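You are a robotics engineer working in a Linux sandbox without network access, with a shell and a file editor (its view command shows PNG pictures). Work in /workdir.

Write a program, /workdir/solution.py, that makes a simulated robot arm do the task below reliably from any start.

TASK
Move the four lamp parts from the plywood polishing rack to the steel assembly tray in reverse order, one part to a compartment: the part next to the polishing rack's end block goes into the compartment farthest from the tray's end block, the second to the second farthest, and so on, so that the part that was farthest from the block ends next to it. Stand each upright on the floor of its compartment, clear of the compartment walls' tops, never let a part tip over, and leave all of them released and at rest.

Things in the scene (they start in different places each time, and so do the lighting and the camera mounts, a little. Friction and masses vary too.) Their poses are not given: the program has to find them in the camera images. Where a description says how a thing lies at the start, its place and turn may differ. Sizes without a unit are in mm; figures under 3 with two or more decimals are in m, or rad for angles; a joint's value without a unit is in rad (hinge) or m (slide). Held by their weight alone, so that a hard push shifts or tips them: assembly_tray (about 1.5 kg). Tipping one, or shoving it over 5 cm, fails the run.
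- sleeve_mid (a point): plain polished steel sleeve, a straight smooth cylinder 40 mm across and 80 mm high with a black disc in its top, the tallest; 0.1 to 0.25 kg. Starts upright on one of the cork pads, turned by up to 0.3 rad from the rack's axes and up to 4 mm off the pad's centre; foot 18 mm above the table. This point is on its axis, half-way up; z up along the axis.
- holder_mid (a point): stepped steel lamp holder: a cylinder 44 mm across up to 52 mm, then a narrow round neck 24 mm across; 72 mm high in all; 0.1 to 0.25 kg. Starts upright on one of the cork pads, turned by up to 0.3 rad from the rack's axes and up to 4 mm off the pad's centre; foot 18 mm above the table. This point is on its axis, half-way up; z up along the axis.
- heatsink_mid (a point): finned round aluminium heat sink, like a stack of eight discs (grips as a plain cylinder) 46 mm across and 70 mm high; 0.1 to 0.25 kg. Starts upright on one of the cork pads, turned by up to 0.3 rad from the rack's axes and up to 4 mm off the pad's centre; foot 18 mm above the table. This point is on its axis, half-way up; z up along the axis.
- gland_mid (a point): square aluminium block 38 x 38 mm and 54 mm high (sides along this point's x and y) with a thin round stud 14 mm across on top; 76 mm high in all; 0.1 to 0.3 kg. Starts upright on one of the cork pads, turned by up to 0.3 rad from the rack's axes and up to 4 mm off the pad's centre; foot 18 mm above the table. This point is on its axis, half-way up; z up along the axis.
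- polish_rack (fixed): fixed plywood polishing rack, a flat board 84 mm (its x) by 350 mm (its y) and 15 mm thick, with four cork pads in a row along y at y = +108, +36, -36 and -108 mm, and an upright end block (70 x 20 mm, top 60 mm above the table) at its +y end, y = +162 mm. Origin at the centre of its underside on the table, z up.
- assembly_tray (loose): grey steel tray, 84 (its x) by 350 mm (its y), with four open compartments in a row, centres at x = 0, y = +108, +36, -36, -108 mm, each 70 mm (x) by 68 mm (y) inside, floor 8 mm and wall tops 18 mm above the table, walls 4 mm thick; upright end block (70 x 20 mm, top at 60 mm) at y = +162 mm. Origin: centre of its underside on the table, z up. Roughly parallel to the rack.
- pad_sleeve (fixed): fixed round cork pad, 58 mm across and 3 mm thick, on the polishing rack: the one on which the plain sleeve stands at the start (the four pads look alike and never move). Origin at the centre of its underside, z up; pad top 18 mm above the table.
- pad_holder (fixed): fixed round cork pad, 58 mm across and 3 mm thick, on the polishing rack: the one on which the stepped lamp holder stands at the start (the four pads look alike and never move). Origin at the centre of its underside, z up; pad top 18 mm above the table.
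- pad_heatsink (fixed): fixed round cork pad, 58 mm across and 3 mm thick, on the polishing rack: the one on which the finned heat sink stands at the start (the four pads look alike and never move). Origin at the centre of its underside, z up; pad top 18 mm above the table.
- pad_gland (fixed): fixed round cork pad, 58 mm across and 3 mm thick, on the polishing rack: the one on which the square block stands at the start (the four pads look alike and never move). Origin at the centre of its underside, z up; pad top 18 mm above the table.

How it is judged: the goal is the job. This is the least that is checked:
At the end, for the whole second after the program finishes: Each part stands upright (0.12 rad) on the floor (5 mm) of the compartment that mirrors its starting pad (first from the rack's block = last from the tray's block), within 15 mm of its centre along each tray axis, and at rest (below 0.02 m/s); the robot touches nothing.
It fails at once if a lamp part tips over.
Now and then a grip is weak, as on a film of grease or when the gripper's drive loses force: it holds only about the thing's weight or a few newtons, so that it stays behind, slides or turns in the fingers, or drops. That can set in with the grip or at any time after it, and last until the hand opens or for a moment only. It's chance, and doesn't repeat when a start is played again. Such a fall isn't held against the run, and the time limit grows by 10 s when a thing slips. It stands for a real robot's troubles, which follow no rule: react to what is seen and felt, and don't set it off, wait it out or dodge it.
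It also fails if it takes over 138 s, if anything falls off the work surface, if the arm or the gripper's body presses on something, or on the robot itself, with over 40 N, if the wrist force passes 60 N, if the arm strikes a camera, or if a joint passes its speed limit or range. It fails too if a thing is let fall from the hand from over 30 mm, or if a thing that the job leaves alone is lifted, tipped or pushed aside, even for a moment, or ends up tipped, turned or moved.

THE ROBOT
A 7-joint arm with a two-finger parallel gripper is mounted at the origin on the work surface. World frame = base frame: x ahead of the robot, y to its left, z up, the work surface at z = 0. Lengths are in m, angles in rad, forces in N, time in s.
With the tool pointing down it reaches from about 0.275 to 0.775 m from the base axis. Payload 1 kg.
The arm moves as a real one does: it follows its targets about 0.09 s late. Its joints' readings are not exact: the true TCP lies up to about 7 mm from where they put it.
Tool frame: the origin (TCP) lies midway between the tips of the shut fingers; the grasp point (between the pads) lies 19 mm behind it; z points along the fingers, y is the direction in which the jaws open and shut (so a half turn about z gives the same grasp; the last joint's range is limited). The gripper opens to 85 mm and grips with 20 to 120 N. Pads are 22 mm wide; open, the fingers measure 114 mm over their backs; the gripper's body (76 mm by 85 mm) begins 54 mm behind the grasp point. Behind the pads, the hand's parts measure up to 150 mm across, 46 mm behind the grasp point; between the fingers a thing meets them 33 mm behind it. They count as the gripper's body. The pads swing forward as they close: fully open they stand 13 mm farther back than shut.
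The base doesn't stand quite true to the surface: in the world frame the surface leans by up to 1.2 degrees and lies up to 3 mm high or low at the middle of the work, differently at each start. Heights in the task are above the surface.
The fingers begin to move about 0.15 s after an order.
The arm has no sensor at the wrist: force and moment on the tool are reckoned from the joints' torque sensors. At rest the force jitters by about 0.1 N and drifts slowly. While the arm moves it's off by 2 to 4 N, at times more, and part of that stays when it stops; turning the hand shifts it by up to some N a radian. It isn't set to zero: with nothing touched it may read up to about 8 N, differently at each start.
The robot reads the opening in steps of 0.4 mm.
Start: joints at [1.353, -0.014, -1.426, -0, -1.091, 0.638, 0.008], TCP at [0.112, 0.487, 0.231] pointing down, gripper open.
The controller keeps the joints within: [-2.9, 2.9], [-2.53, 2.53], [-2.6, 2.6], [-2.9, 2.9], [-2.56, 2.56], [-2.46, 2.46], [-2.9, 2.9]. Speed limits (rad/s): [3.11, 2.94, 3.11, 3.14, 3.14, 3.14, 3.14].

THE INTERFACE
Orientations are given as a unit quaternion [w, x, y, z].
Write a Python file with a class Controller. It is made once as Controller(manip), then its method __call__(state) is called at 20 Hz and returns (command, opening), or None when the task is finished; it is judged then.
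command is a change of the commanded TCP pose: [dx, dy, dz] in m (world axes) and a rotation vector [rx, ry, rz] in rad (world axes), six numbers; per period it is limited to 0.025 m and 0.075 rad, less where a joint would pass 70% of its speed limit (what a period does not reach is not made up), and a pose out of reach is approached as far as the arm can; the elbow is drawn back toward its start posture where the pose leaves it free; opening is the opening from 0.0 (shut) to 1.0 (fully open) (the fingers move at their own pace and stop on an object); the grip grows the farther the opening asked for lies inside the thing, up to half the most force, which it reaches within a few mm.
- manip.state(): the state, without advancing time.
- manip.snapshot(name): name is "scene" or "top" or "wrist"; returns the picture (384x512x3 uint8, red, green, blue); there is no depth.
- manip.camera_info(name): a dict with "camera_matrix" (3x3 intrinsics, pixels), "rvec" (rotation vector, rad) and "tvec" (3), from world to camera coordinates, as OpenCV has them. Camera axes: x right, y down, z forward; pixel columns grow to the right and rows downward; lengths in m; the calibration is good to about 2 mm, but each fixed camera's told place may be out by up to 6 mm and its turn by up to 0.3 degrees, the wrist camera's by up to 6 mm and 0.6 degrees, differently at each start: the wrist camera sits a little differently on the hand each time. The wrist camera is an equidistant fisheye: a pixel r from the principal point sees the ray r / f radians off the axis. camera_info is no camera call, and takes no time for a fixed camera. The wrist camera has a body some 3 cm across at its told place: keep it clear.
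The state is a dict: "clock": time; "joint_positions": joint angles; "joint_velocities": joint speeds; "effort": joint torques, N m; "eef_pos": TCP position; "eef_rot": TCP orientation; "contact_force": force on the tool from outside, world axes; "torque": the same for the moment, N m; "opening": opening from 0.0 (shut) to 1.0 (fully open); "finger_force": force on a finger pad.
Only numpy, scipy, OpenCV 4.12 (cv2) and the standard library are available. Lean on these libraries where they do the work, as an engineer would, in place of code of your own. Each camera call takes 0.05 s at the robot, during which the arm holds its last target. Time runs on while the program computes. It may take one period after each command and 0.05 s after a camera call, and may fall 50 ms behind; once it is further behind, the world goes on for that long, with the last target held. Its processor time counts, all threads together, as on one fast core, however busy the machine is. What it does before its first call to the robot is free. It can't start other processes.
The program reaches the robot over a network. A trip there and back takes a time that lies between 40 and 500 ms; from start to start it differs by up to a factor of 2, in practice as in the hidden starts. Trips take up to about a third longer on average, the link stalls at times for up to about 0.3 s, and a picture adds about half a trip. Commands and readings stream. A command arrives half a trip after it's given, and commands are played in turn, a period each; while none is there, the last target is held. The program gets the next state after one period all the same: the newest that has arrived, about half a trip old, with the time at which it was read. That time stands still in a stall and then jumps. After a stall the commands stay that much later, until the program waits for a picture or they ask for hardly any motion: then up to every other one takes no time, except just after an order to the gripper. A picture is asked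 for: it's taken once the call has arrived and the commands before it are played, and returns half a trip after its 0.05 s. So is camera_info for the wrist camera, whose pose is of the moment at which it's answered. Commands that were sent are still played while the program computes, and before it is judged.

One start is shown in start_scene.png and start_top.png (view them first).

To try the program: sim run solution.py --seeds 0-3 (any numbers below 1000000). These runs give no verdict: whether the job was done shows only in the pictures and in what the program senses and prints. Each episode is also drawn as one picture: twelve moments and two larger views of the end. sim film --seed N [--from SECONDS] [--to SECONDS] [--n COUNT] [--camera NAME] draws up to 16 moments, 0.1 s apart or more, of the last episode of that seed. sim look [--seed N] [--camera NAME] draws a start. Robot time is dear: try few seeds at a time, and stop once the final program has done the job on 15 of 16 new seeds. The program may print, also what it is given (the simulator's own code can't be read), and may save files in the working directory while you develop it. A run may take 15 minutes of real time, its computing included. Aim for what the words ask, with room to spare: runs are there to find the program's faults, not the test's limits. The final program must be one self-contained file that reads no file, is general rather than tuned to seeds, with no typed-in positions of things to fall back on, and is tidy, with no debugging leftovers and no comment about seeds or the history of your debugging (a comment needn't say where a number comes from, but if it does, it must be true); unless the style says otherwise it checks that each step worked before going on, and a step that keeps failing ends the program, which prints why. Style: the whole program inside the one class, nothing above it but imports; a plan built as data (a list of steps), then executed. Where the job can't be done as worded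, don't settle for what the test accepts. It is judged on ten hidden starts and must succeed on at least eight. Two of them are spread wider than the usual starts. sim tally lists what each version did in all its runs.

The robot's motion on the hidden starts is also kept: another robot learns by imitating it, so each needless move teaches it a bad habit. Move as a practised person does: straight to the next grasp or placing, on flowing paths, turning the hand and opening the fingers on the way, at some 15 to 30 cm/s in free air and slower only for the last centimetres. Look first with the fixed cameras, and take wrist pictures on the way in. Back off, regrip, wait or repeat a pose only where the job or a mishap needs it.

View /workdir/start_scene.png

View /workdir/start_top.png

```bash
cd /workdir; ls -la; sim --help; sim run --help; sim look --help; sim film --help; nproc; python3 -c "import cv2,scipy,numpy;print(cv2.__version__,scipy.__version__,numpy.__version__)"; pip list 2>/dev/null
```

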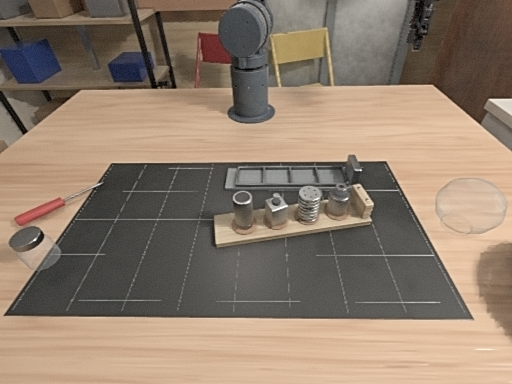

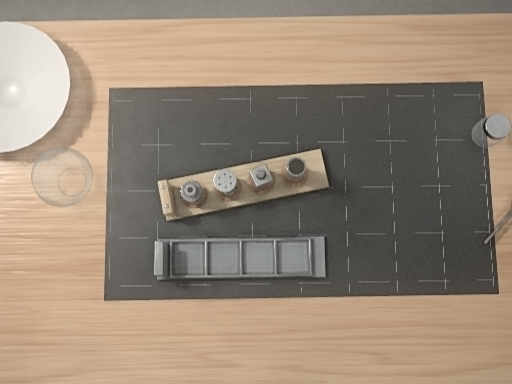

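```text
total 516
drwxr-xr-x  3 agent agent   4096 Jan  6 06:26 .
drwxr-xr-x 23 root  root    4096 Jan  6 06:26 ..
drwxr-xr-x  2 agent agent   4096 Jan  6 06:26 pics
-rw-r--r--  1 agent agent 275271 Jan  1  1970 start_scene.png
-rw-r--r--  1 agent agent 235274 Jan  1  1970 start_top.png
usage: sim [-h] {run,look,film,tally} ...

positional arguments:
  {run,look,film,tally}

options:
  -h, --help            show this help message and exit
usage: sim run [-h] [--seeds SEEDS] [--film] program

positional arguments:
  program

options:
  -h, --help     show this help message and exit
  --seeds SEEDS
  --film
usage: sim look [-h] [--seed SEED] [--camera CAMERA]

options:
  -h, --help       show this help message and exit
  --seed SEED
  --camera CAMERA
usage: sim film [-h] [--seed SEED] [--from START] [--to STOP] [--n N]
                [--camera CAMERA]

options:
  -h, --help       show this help message and exit
  --seed SEED
  --from START
  --to STOP
  --n N
  --camera CAMERA
4
4.12.0 1.16.1 2.3.5
```

```bash
cd /workdir; for s in 0 1 2; do sim look --seed $s; done; sim look --seed 1 --camera wrist; ls -la pics; sim tally
```

```text
picture: /workdir/pics/look_1.png
picture: /workdir/pics/look_2.png
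picture: /workdir/pics/look_3.png
picture: /workdir/pics/look_4.png
total 1076
drwxr-xr-x 2 agent agent   4096 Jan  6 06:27 .
drwxr-xr-x 3 agent agent   4096 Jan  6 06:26 ..
-rw-r--r-- 1 agent agent 271446 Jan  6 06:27 look_1.png
-rw-r--r-- 1 agent agent 274318 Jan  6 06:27 look_2.png
-rw-r--r-- 1 agent agent 275368 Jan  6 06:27 look_3.png
-rw-r--r-- 1 agent agent 262839 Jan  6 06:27 look_4.png
no runs yet
```

```bash
cd /workdir; for s in 0 1 2 3 4 5 6 7; do sim look --seed $s --camera top; done; for s in 3 4 5 6 7; do sim look --seed $s; done; python3 -c "
import cv2,numpy as np
r=lambda i:cv2.imread(f'pics/look_{i}.png')
t=[r(i) for i in range(5,13)]+[r(4)]
cv2.imwrite('m1.png',np.vstack([np.hstack(t[i:i+3]) for i in (0,3,6)]))
t=[r(i) for i in (1,2,3,13,14,15,16,17,4)]
cv2.imwrite('m2.png',np.vstack([np.hstack(t[i:i+3]) for i in (0,3,6)]))
"
```

View /workdir/m1.png

View /workdir/m2.png

```text
picture: /workdir/pics/look_5.png
picture: /workdir/pics/look_6.png
picture: /workdir/pics/look_7.png
picture: /workdir/pics/look_8.png
picture: /workdir/pics/look_9.png
picture: /workdir/pics/look_10.png
picture: /workdir/pics/look_11.png
picture: /workdir/pics/look_12.png
picture: /workdir/pics/look_13.png
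picture: /workdir/pics/look_14.png
picture: /workdir/pics/look_15.png
picture: /workdir/pics/look_16.png
picture: /workdir/pics/look_17.png
```

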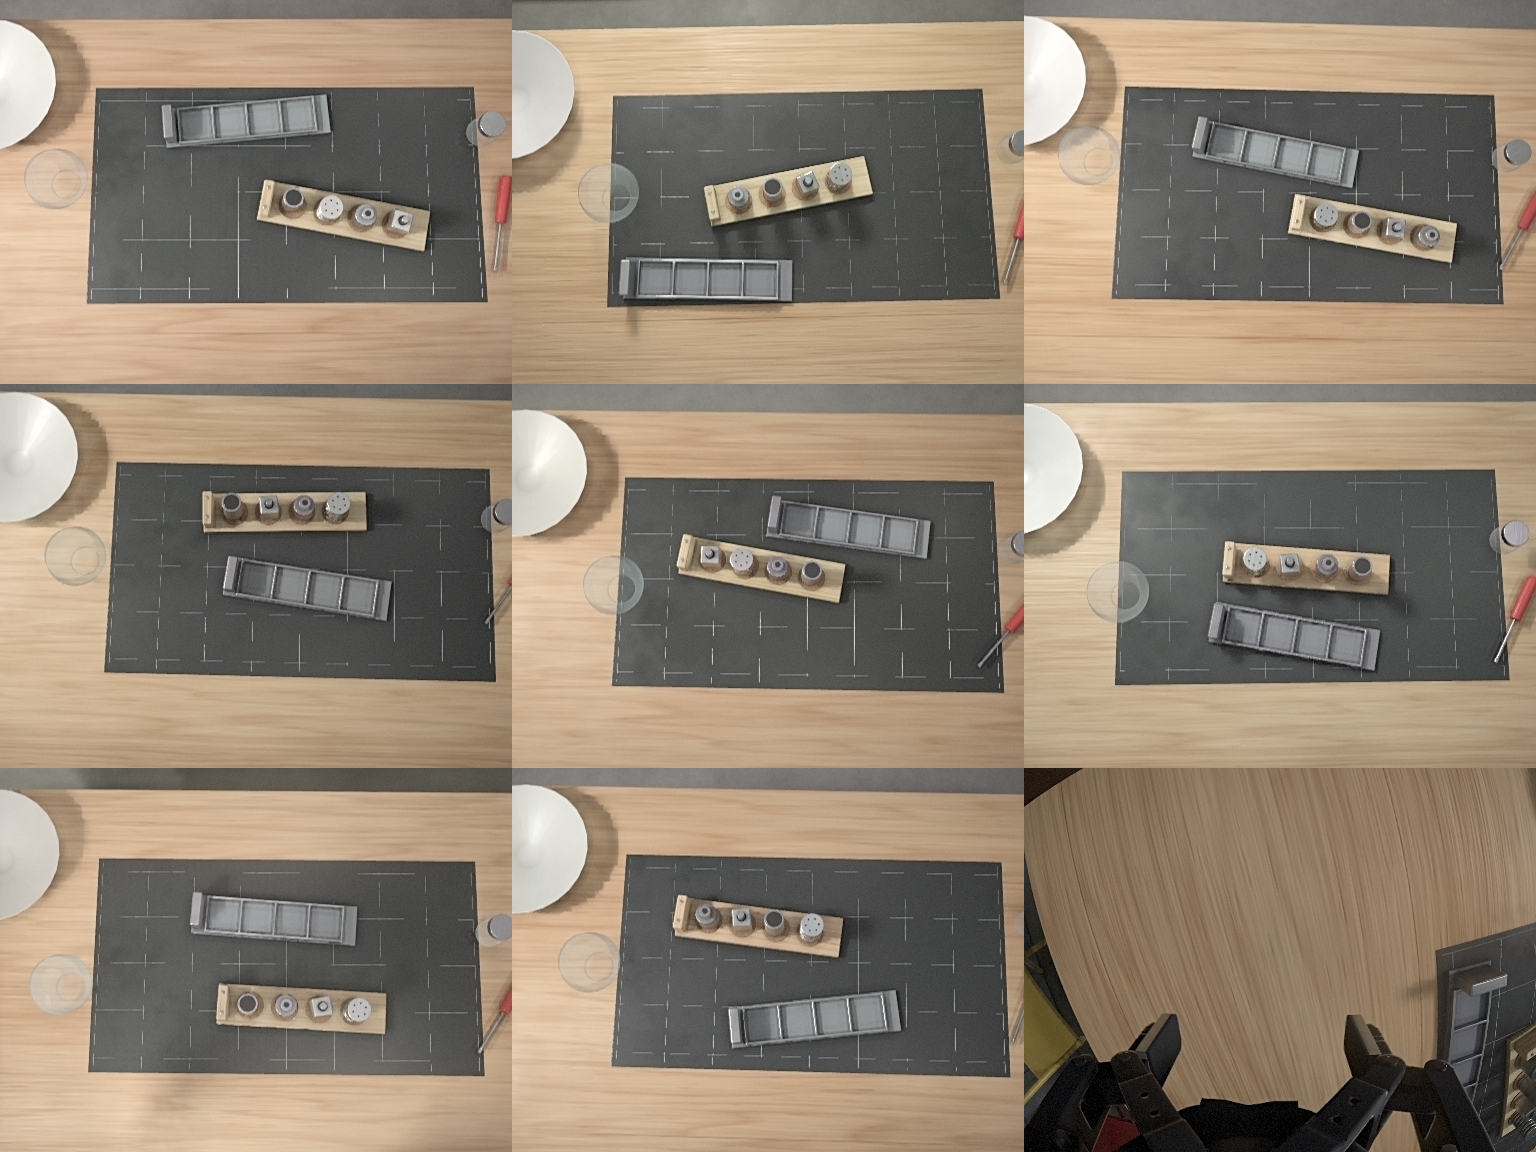

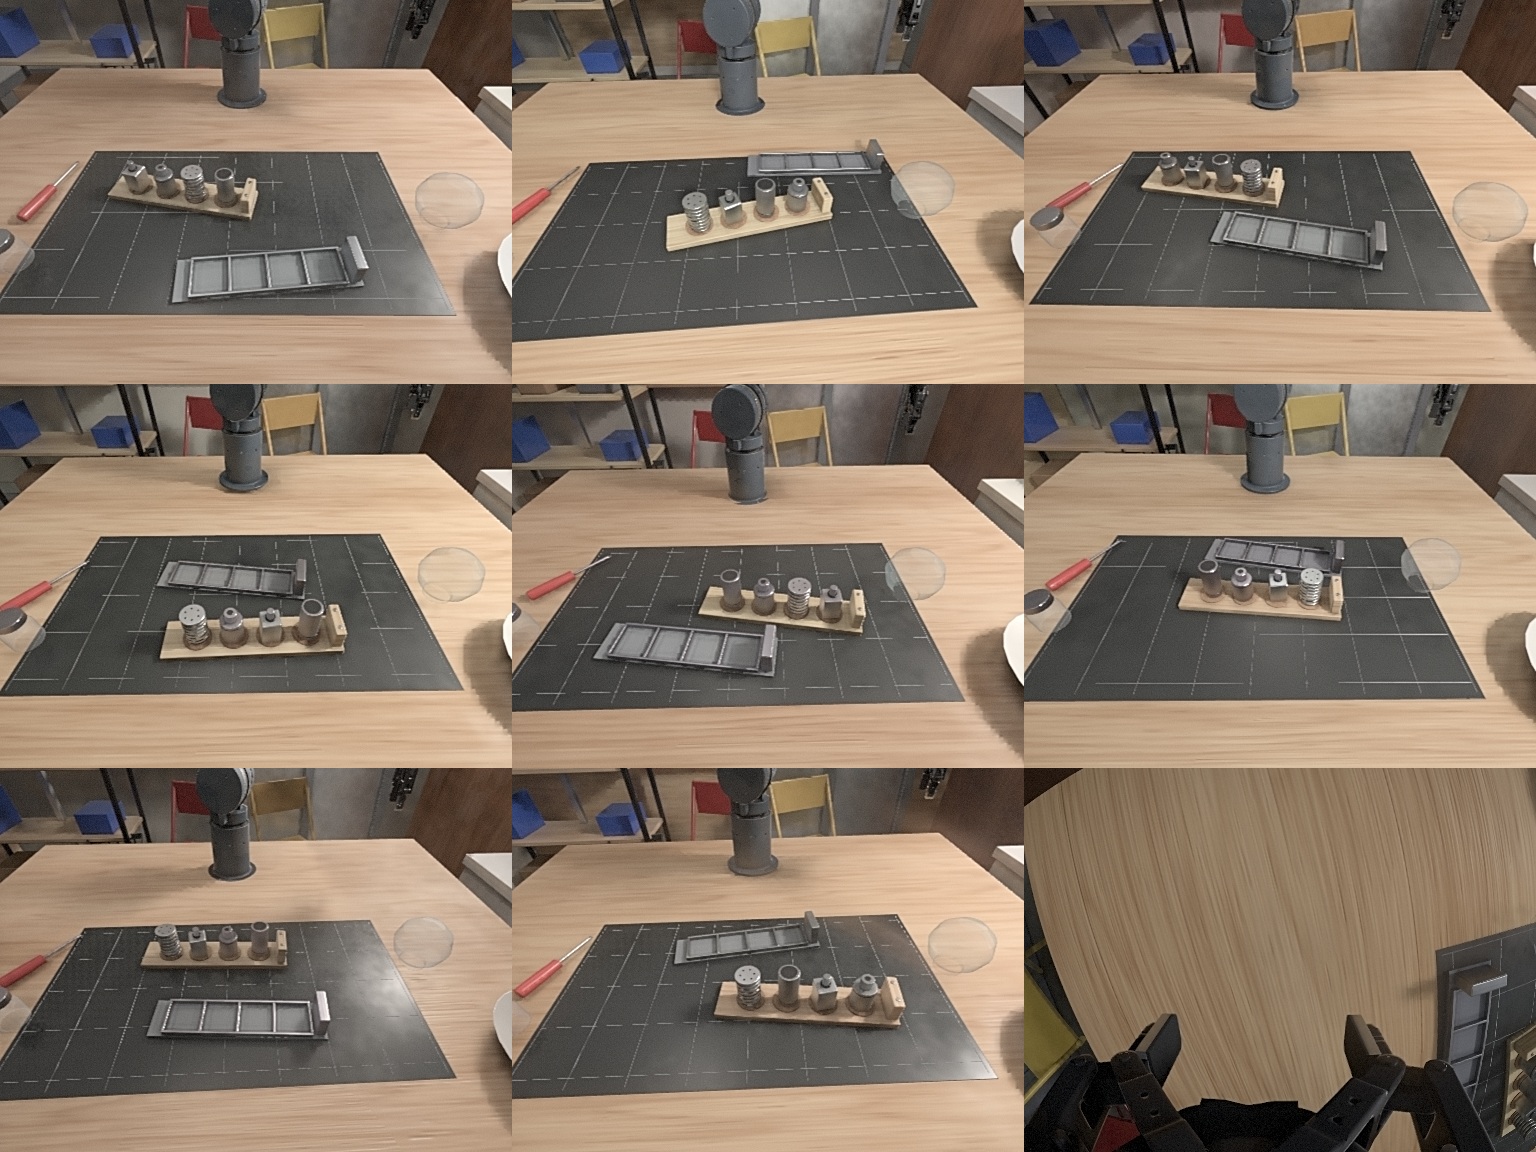

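```bash
cd /workdir; mkdir -p data; cat > probe0.py <<'E'
import numpy as np, pickle, os, time
class Controller:
    def __init__(s, m):
        s.m=m
    def __call__(s, st):
        m=s.m; d={'state':st}
        t=[m.state()['clock']]
        for n in ('top','scene','wrist'):
            d[n]=m.snapshot(n); t.append(m.state()['clock']); d[n+'_info']=m.camera_info(n); t.append(m.state()['clock'])
        print(np.round(t,3))
        k=len([f for f in os.listdir('/workdir/data') if f.startswith('s')])
        if k==0:
            print(st); print({n:d[n+'_info'] for n in ('top','scene','wrist')})
        pickle.dump(d,open(f'/workdir/data/s{k}.pkl','wb'))
        return None
E
time sim run probe0.py --seeds 0-1; ls data
```

```text
seed 0: ran (1.75 s)
  peaks (forces smoothed over 0.04 s; joint_speed as a share of its limit): {'wrist_N': 0.08, 'joint_speed': 0.0}
  printed:
    [0.    0.108 0.108 0.242 0.242 0.367 0.425]
seed 1: ran (1.67 s)
  peaks (forces smoothed over 0.04 s; joint_speed as a share of its limit): {'wrist_N': 0.07, 'joint_speed': 0.0}
  printed:
    [0.    0.092 0.092 0.2   0.2   0.317 0.35 ]
    {'clock': 0.0, 'joint_positions': array([ 1.35260867e+00, -1.37527477e-02, -1.42676112e+00,  5.68635265e-05,
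           -1.09149296e+00,  6.38404914e-01,  7.59838005e-03]), 'joint_velocities': array([-1.46887771e-03, -3.34031210e-05,  2.31123951e-03,  9.77492932e-04,
            4.90416453e-04,  1.81883712e-03,  6.23062474e-04]), 'effort': array([ -0.19301041, -35.02491241,  37.78221614,  -1.16391022,
             3.14797376,  -0.63577552,  -0.05420268]), 'eef_pos': array([0.11183978, 0.48698187, 0.23068914]), 'eef_rot': array([ 3.91214902e-04,  7.82260583e-01,  6.22951000e-01, -5.28322753e-04]), 'contact_force': array([-0.3410287 , -3.52433305, -0.8602303 ]), 'torque': array([-0.1482351 ,  0.03849219, -0.12019444]), 'finger_force': 0.0, 'opening': 0.9990983606557376}
    {'top': {'camera_matrix': array([[572.63737877,   0.        , 262.43631397],
           [  0.        , 572.63737877, 192.90417363],
           [  0.        ,   0.        ,   1.        ]]), 'rvec': array([ 2.1211629 , -2.164386  ,  0.15994842]), 'tvec': array([0.07627068, 0.5512331 , 1.14628299])}, 'scene': {'camera_matrix': array([[275.03524923,   0.        , 258.8795477 ],
           [  0.        , 275.03524923, 191.40163241],
           [  0.        ,   0.        ,   1.        ]]), 'rvec': array([ 1.78237479,  1.65933816, -0.72275876]), 'tvec': array([-0.114204  , -0.32321277,  1.01996041])}, 'wrist': {'camera_matrix': array([[297.31863964,   0.        , 256.90131538],
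           [  0.        , 297.31863964, 189.28012674],
           [  0.        ,   0.        ,   1.        ]]), 'rvec': array([-2.81977199,  0.32090658,  0.04767647]), 'tvec': array([-0.00610081,  0.43597516,  0.52890049])}}
2 run
s0.pkl
s1.pkl

real	0m2.041s
user	0m0.021s
sys	0m0.008s
```

```bash
cd /workdir; rm data/*; cat > probe0.py <<'E'
import numpy as np, pickle
class Controller:
    def __init__(s, m):
        s.m=m
    def __call__(s, st):
        m=s.m; d={'state':st}
        for n in ('top','scene','wrist'):
            d[n]=m.snapshot(n); d[n+'_info']=m.camera_info(n)
        k=int(d['top_info']['tvec'][2]*1e9)%100000
        print(k, m.state()['clock'])
        pickle.dump(d,open(f'/workdir/data/s{k}.pkl','wb'))
        return None
E
sim run probe0.py --seeds 0-11 > out.txt; grep -A3 ^seed out.txt | awk '/^seed/{s=$2} /^    [0-9]/{sub(":","",s); print s,$1,$2; system("mv data/s"$1".pkl data/f"s".pkl")}'
cat > a.py <<'E'
import pickle,numpy as np,cv2
from scipy.spatial.transform import Rotation as R
np.set_printoptions(precision=4,suppress=True)
for i in range(12):
    d=pickle.load(open(f'data/f{i}.pkl','rb'))
    o=[]
    for n in ('top','scene','wrist'):
        I=d[n+'_info'];Rc=R.from_rotvec(I['rvec']).as_matrix();c=-Rc.T@I['tvec']
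        if n=='wrist':
            Rt=R.from_quat(d['state']['eef_rot'],scalar_first=True).as_matrix()
            print(i,*o,Rt.T@(c-d['state']['eef_pos']),R.from_matrix(Rt.T@Rc.T).as_rotvec(),I['camera_matrix'][[0,0,1],[0,2,2]])
        o.append(c)
print(Rt,Rt.T@Rc.T)
t=[pickle.load(open(f'data/f{i}.pkl','rb'))['wrist'][...,::-1] for i in range(6)]
cv2.imwrite('m1.png',np.vstack([np.hstack(t[i:i+3]) for i in (0,3)]))
E
python3 a.py
```

View /workdir/m1.png

```text
0 89280 0.425
1 82987 0.35
2 88374 0.35
3 15802 0.3833
4 87513 0.35
5 46139 0.35
6 43215 0.3667
7 14295 0.4583
8 16199 0.4667
9 25331 0.3833
10 30734 0.35
11 12570 0.35
0 [0.3728 0.0404 1.1947] [0.965  0.0553 0.5011] [ 0.0748  0.0061 -0.1429] [-0.2393 -0.2376  1.5585] [297.3186 256.9013 189.2801]
1 [0.375  0.0656 1.216 ] [0.9752 0.04   0.453 ] [ 0.0748  0.0061 -0.143 ] [-0.2393 -0.2376  1.5585] [297.3186 256.9013 189.2801]
2 [0.362  0.0643 1.2174] [0.9824 0.0603 0.4853] [ 0.0748  0.0061 -0.143 ] [-0.2393 -0.2376  1.5585] [297.3186 256.9013 189.2801]
3 [0.3552 0.0574 1.2135] [0.9737 0.0488 0.4918] [ 0.0748  0.0061 -0.143 ] [-0.2393 -0.2376  1.5585] [297.3186 256.9013 189.2801]
4 [0.3703 0.0555 1.2217] [0.9866 0.0784 0.483 ] [ 0.0748  0.0061 -0.143 ] [-0.2393 -0.2376  1.5585] [297.3186 256.9013 189.2801]
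5 [0.3653 0.0554 1.2035] [0.9713 0.0404 0.4831] [ 0.0748  0.0061 -0.143 ] [-0.2393 -0.2376  1.5585] [297.3186 256.9013 189.2801]
6 [0.4092 0.0459 1.211 ] [0.9735 0.0534 0.4875] [ 0.0749  0.0061 -0.1429] [-0.2393 -0.2376  1.5585] [297.3186 256.9013 189.2801]
7 [0.3405 0.0354 1.1965] [0.9547 0.0362 0.4645] [ 0.0748  0.0061 -0.1429] [-0.2393 -0.2376  1.5585] [297.3186 256.9013 189.2801]
8 [0.3953 0.0748 1.2098] [1.0013 0.0609 0.4558] [ 0.0748  0.0061 -0.143 ] [-0.2393 -0.2376  1.5585] [297.3186 256.9013 189.2801]
9 [0.3816 0.0723 1.2194] [0.9787 0.0713 0.4647] [ 0.0749  0.0061 -0.143 ] [-0.2393 -0.2376  1.5585] [297.3186 256.9013 189.2801]
10 [0.4084 0.0453 1.2269] [0.9745 0.0622 0.4785] [ 0.0748  0.0061 -0.143 ] [-0.2393 -0.2376  1.5585] [297.3186 256.9013 189.2801]
11 [0.3524 0.0642 1.2196] [0.9558 0.0805 0.484 ] [ 0.0748  0.0061 -0.143 ] [-0.2393 -0.2376  1.5585] [297.3186 256.9013 189.2801]
[[ 0.2239  0.9746 -0.0003]
 [ 0.9746 -0.2239 -0.0013]
 [-0.0013 -0.     -1.    ]] [[-0.0007 -0.9542 -0.2991]
 [ 1.     -0.001   0.0009]
 [-0.0012 -0.2991  0.9542]]
```

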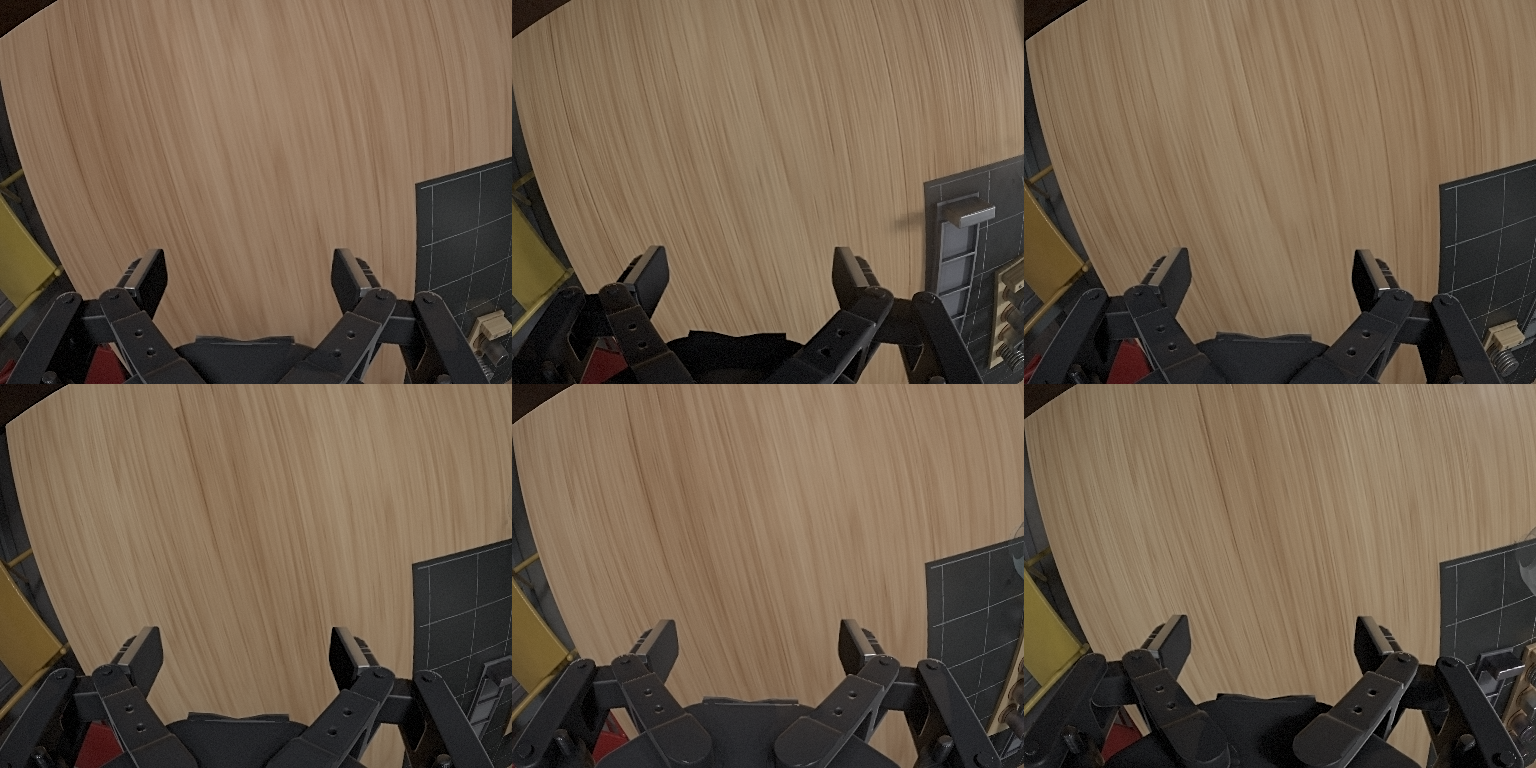

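```bash
cd /workdir; cat > a.py <<'E'
import pickle,numpy as np,cv2
from scipy.spatial.transform import Rotation as R
L=lambda i:pickle.load(open(f'data/f{i}.pkl','rb'))
rows=[]
for i in (0,3):
    d=L(i);I=d['wrist_info'];K=I['camera_matrix']
    Rt=R.from_quat(d['state']['eef_rot'],scalar_first=True).as_matrix()
    im=(255*(d['wrist'][...,::-1]/255.)**.6).astype(np.uint8)
    im=cv2.resize(im[230:384,90:430],None,fx=4.5,fy=4.5,interpolation=cv2.INTER_CUBIC)
    P=np.array([[x,y,z] for x in(-.011,.011) for y in (-.0425,.0425) for z in(-.013,-.0505)])
    c=(P@Rt.T+d['state']['eef_pos'])@R.from_rotvec(I['rvec']).as_matrix().T+I['tvec']
    r=np.hypot(c[:,0],c[:,1]);uv=c[:,:2]*(np.arctan2(r,c[:,2])/r*K[0,0])[:,None]+K[:2,2]
    for u in uv: cv2.circle(im,tuple(np.int32((u-[90,230]+.5)*4.5)),3,(0,0,255),-1)
    rows.append(im)
cv2.imwrite('m1.png',np.vstack(rows))
d=L(3)
cv2.imwrite('m2.png',np.vstack([cv2.resize(d['top'][90:250,180:420,::-1],None,fx=5,fy=5,interpolation=cv2.INTER_CUBIC),cv2.resize(d['scene'][165:285,130:370,::-1],None,fx=5,fy=5,interpolation=cv2.INTER_CUBIC)]))
E
python3 a.py
```

View /workdir/m1.png

View /workdir/m2.png

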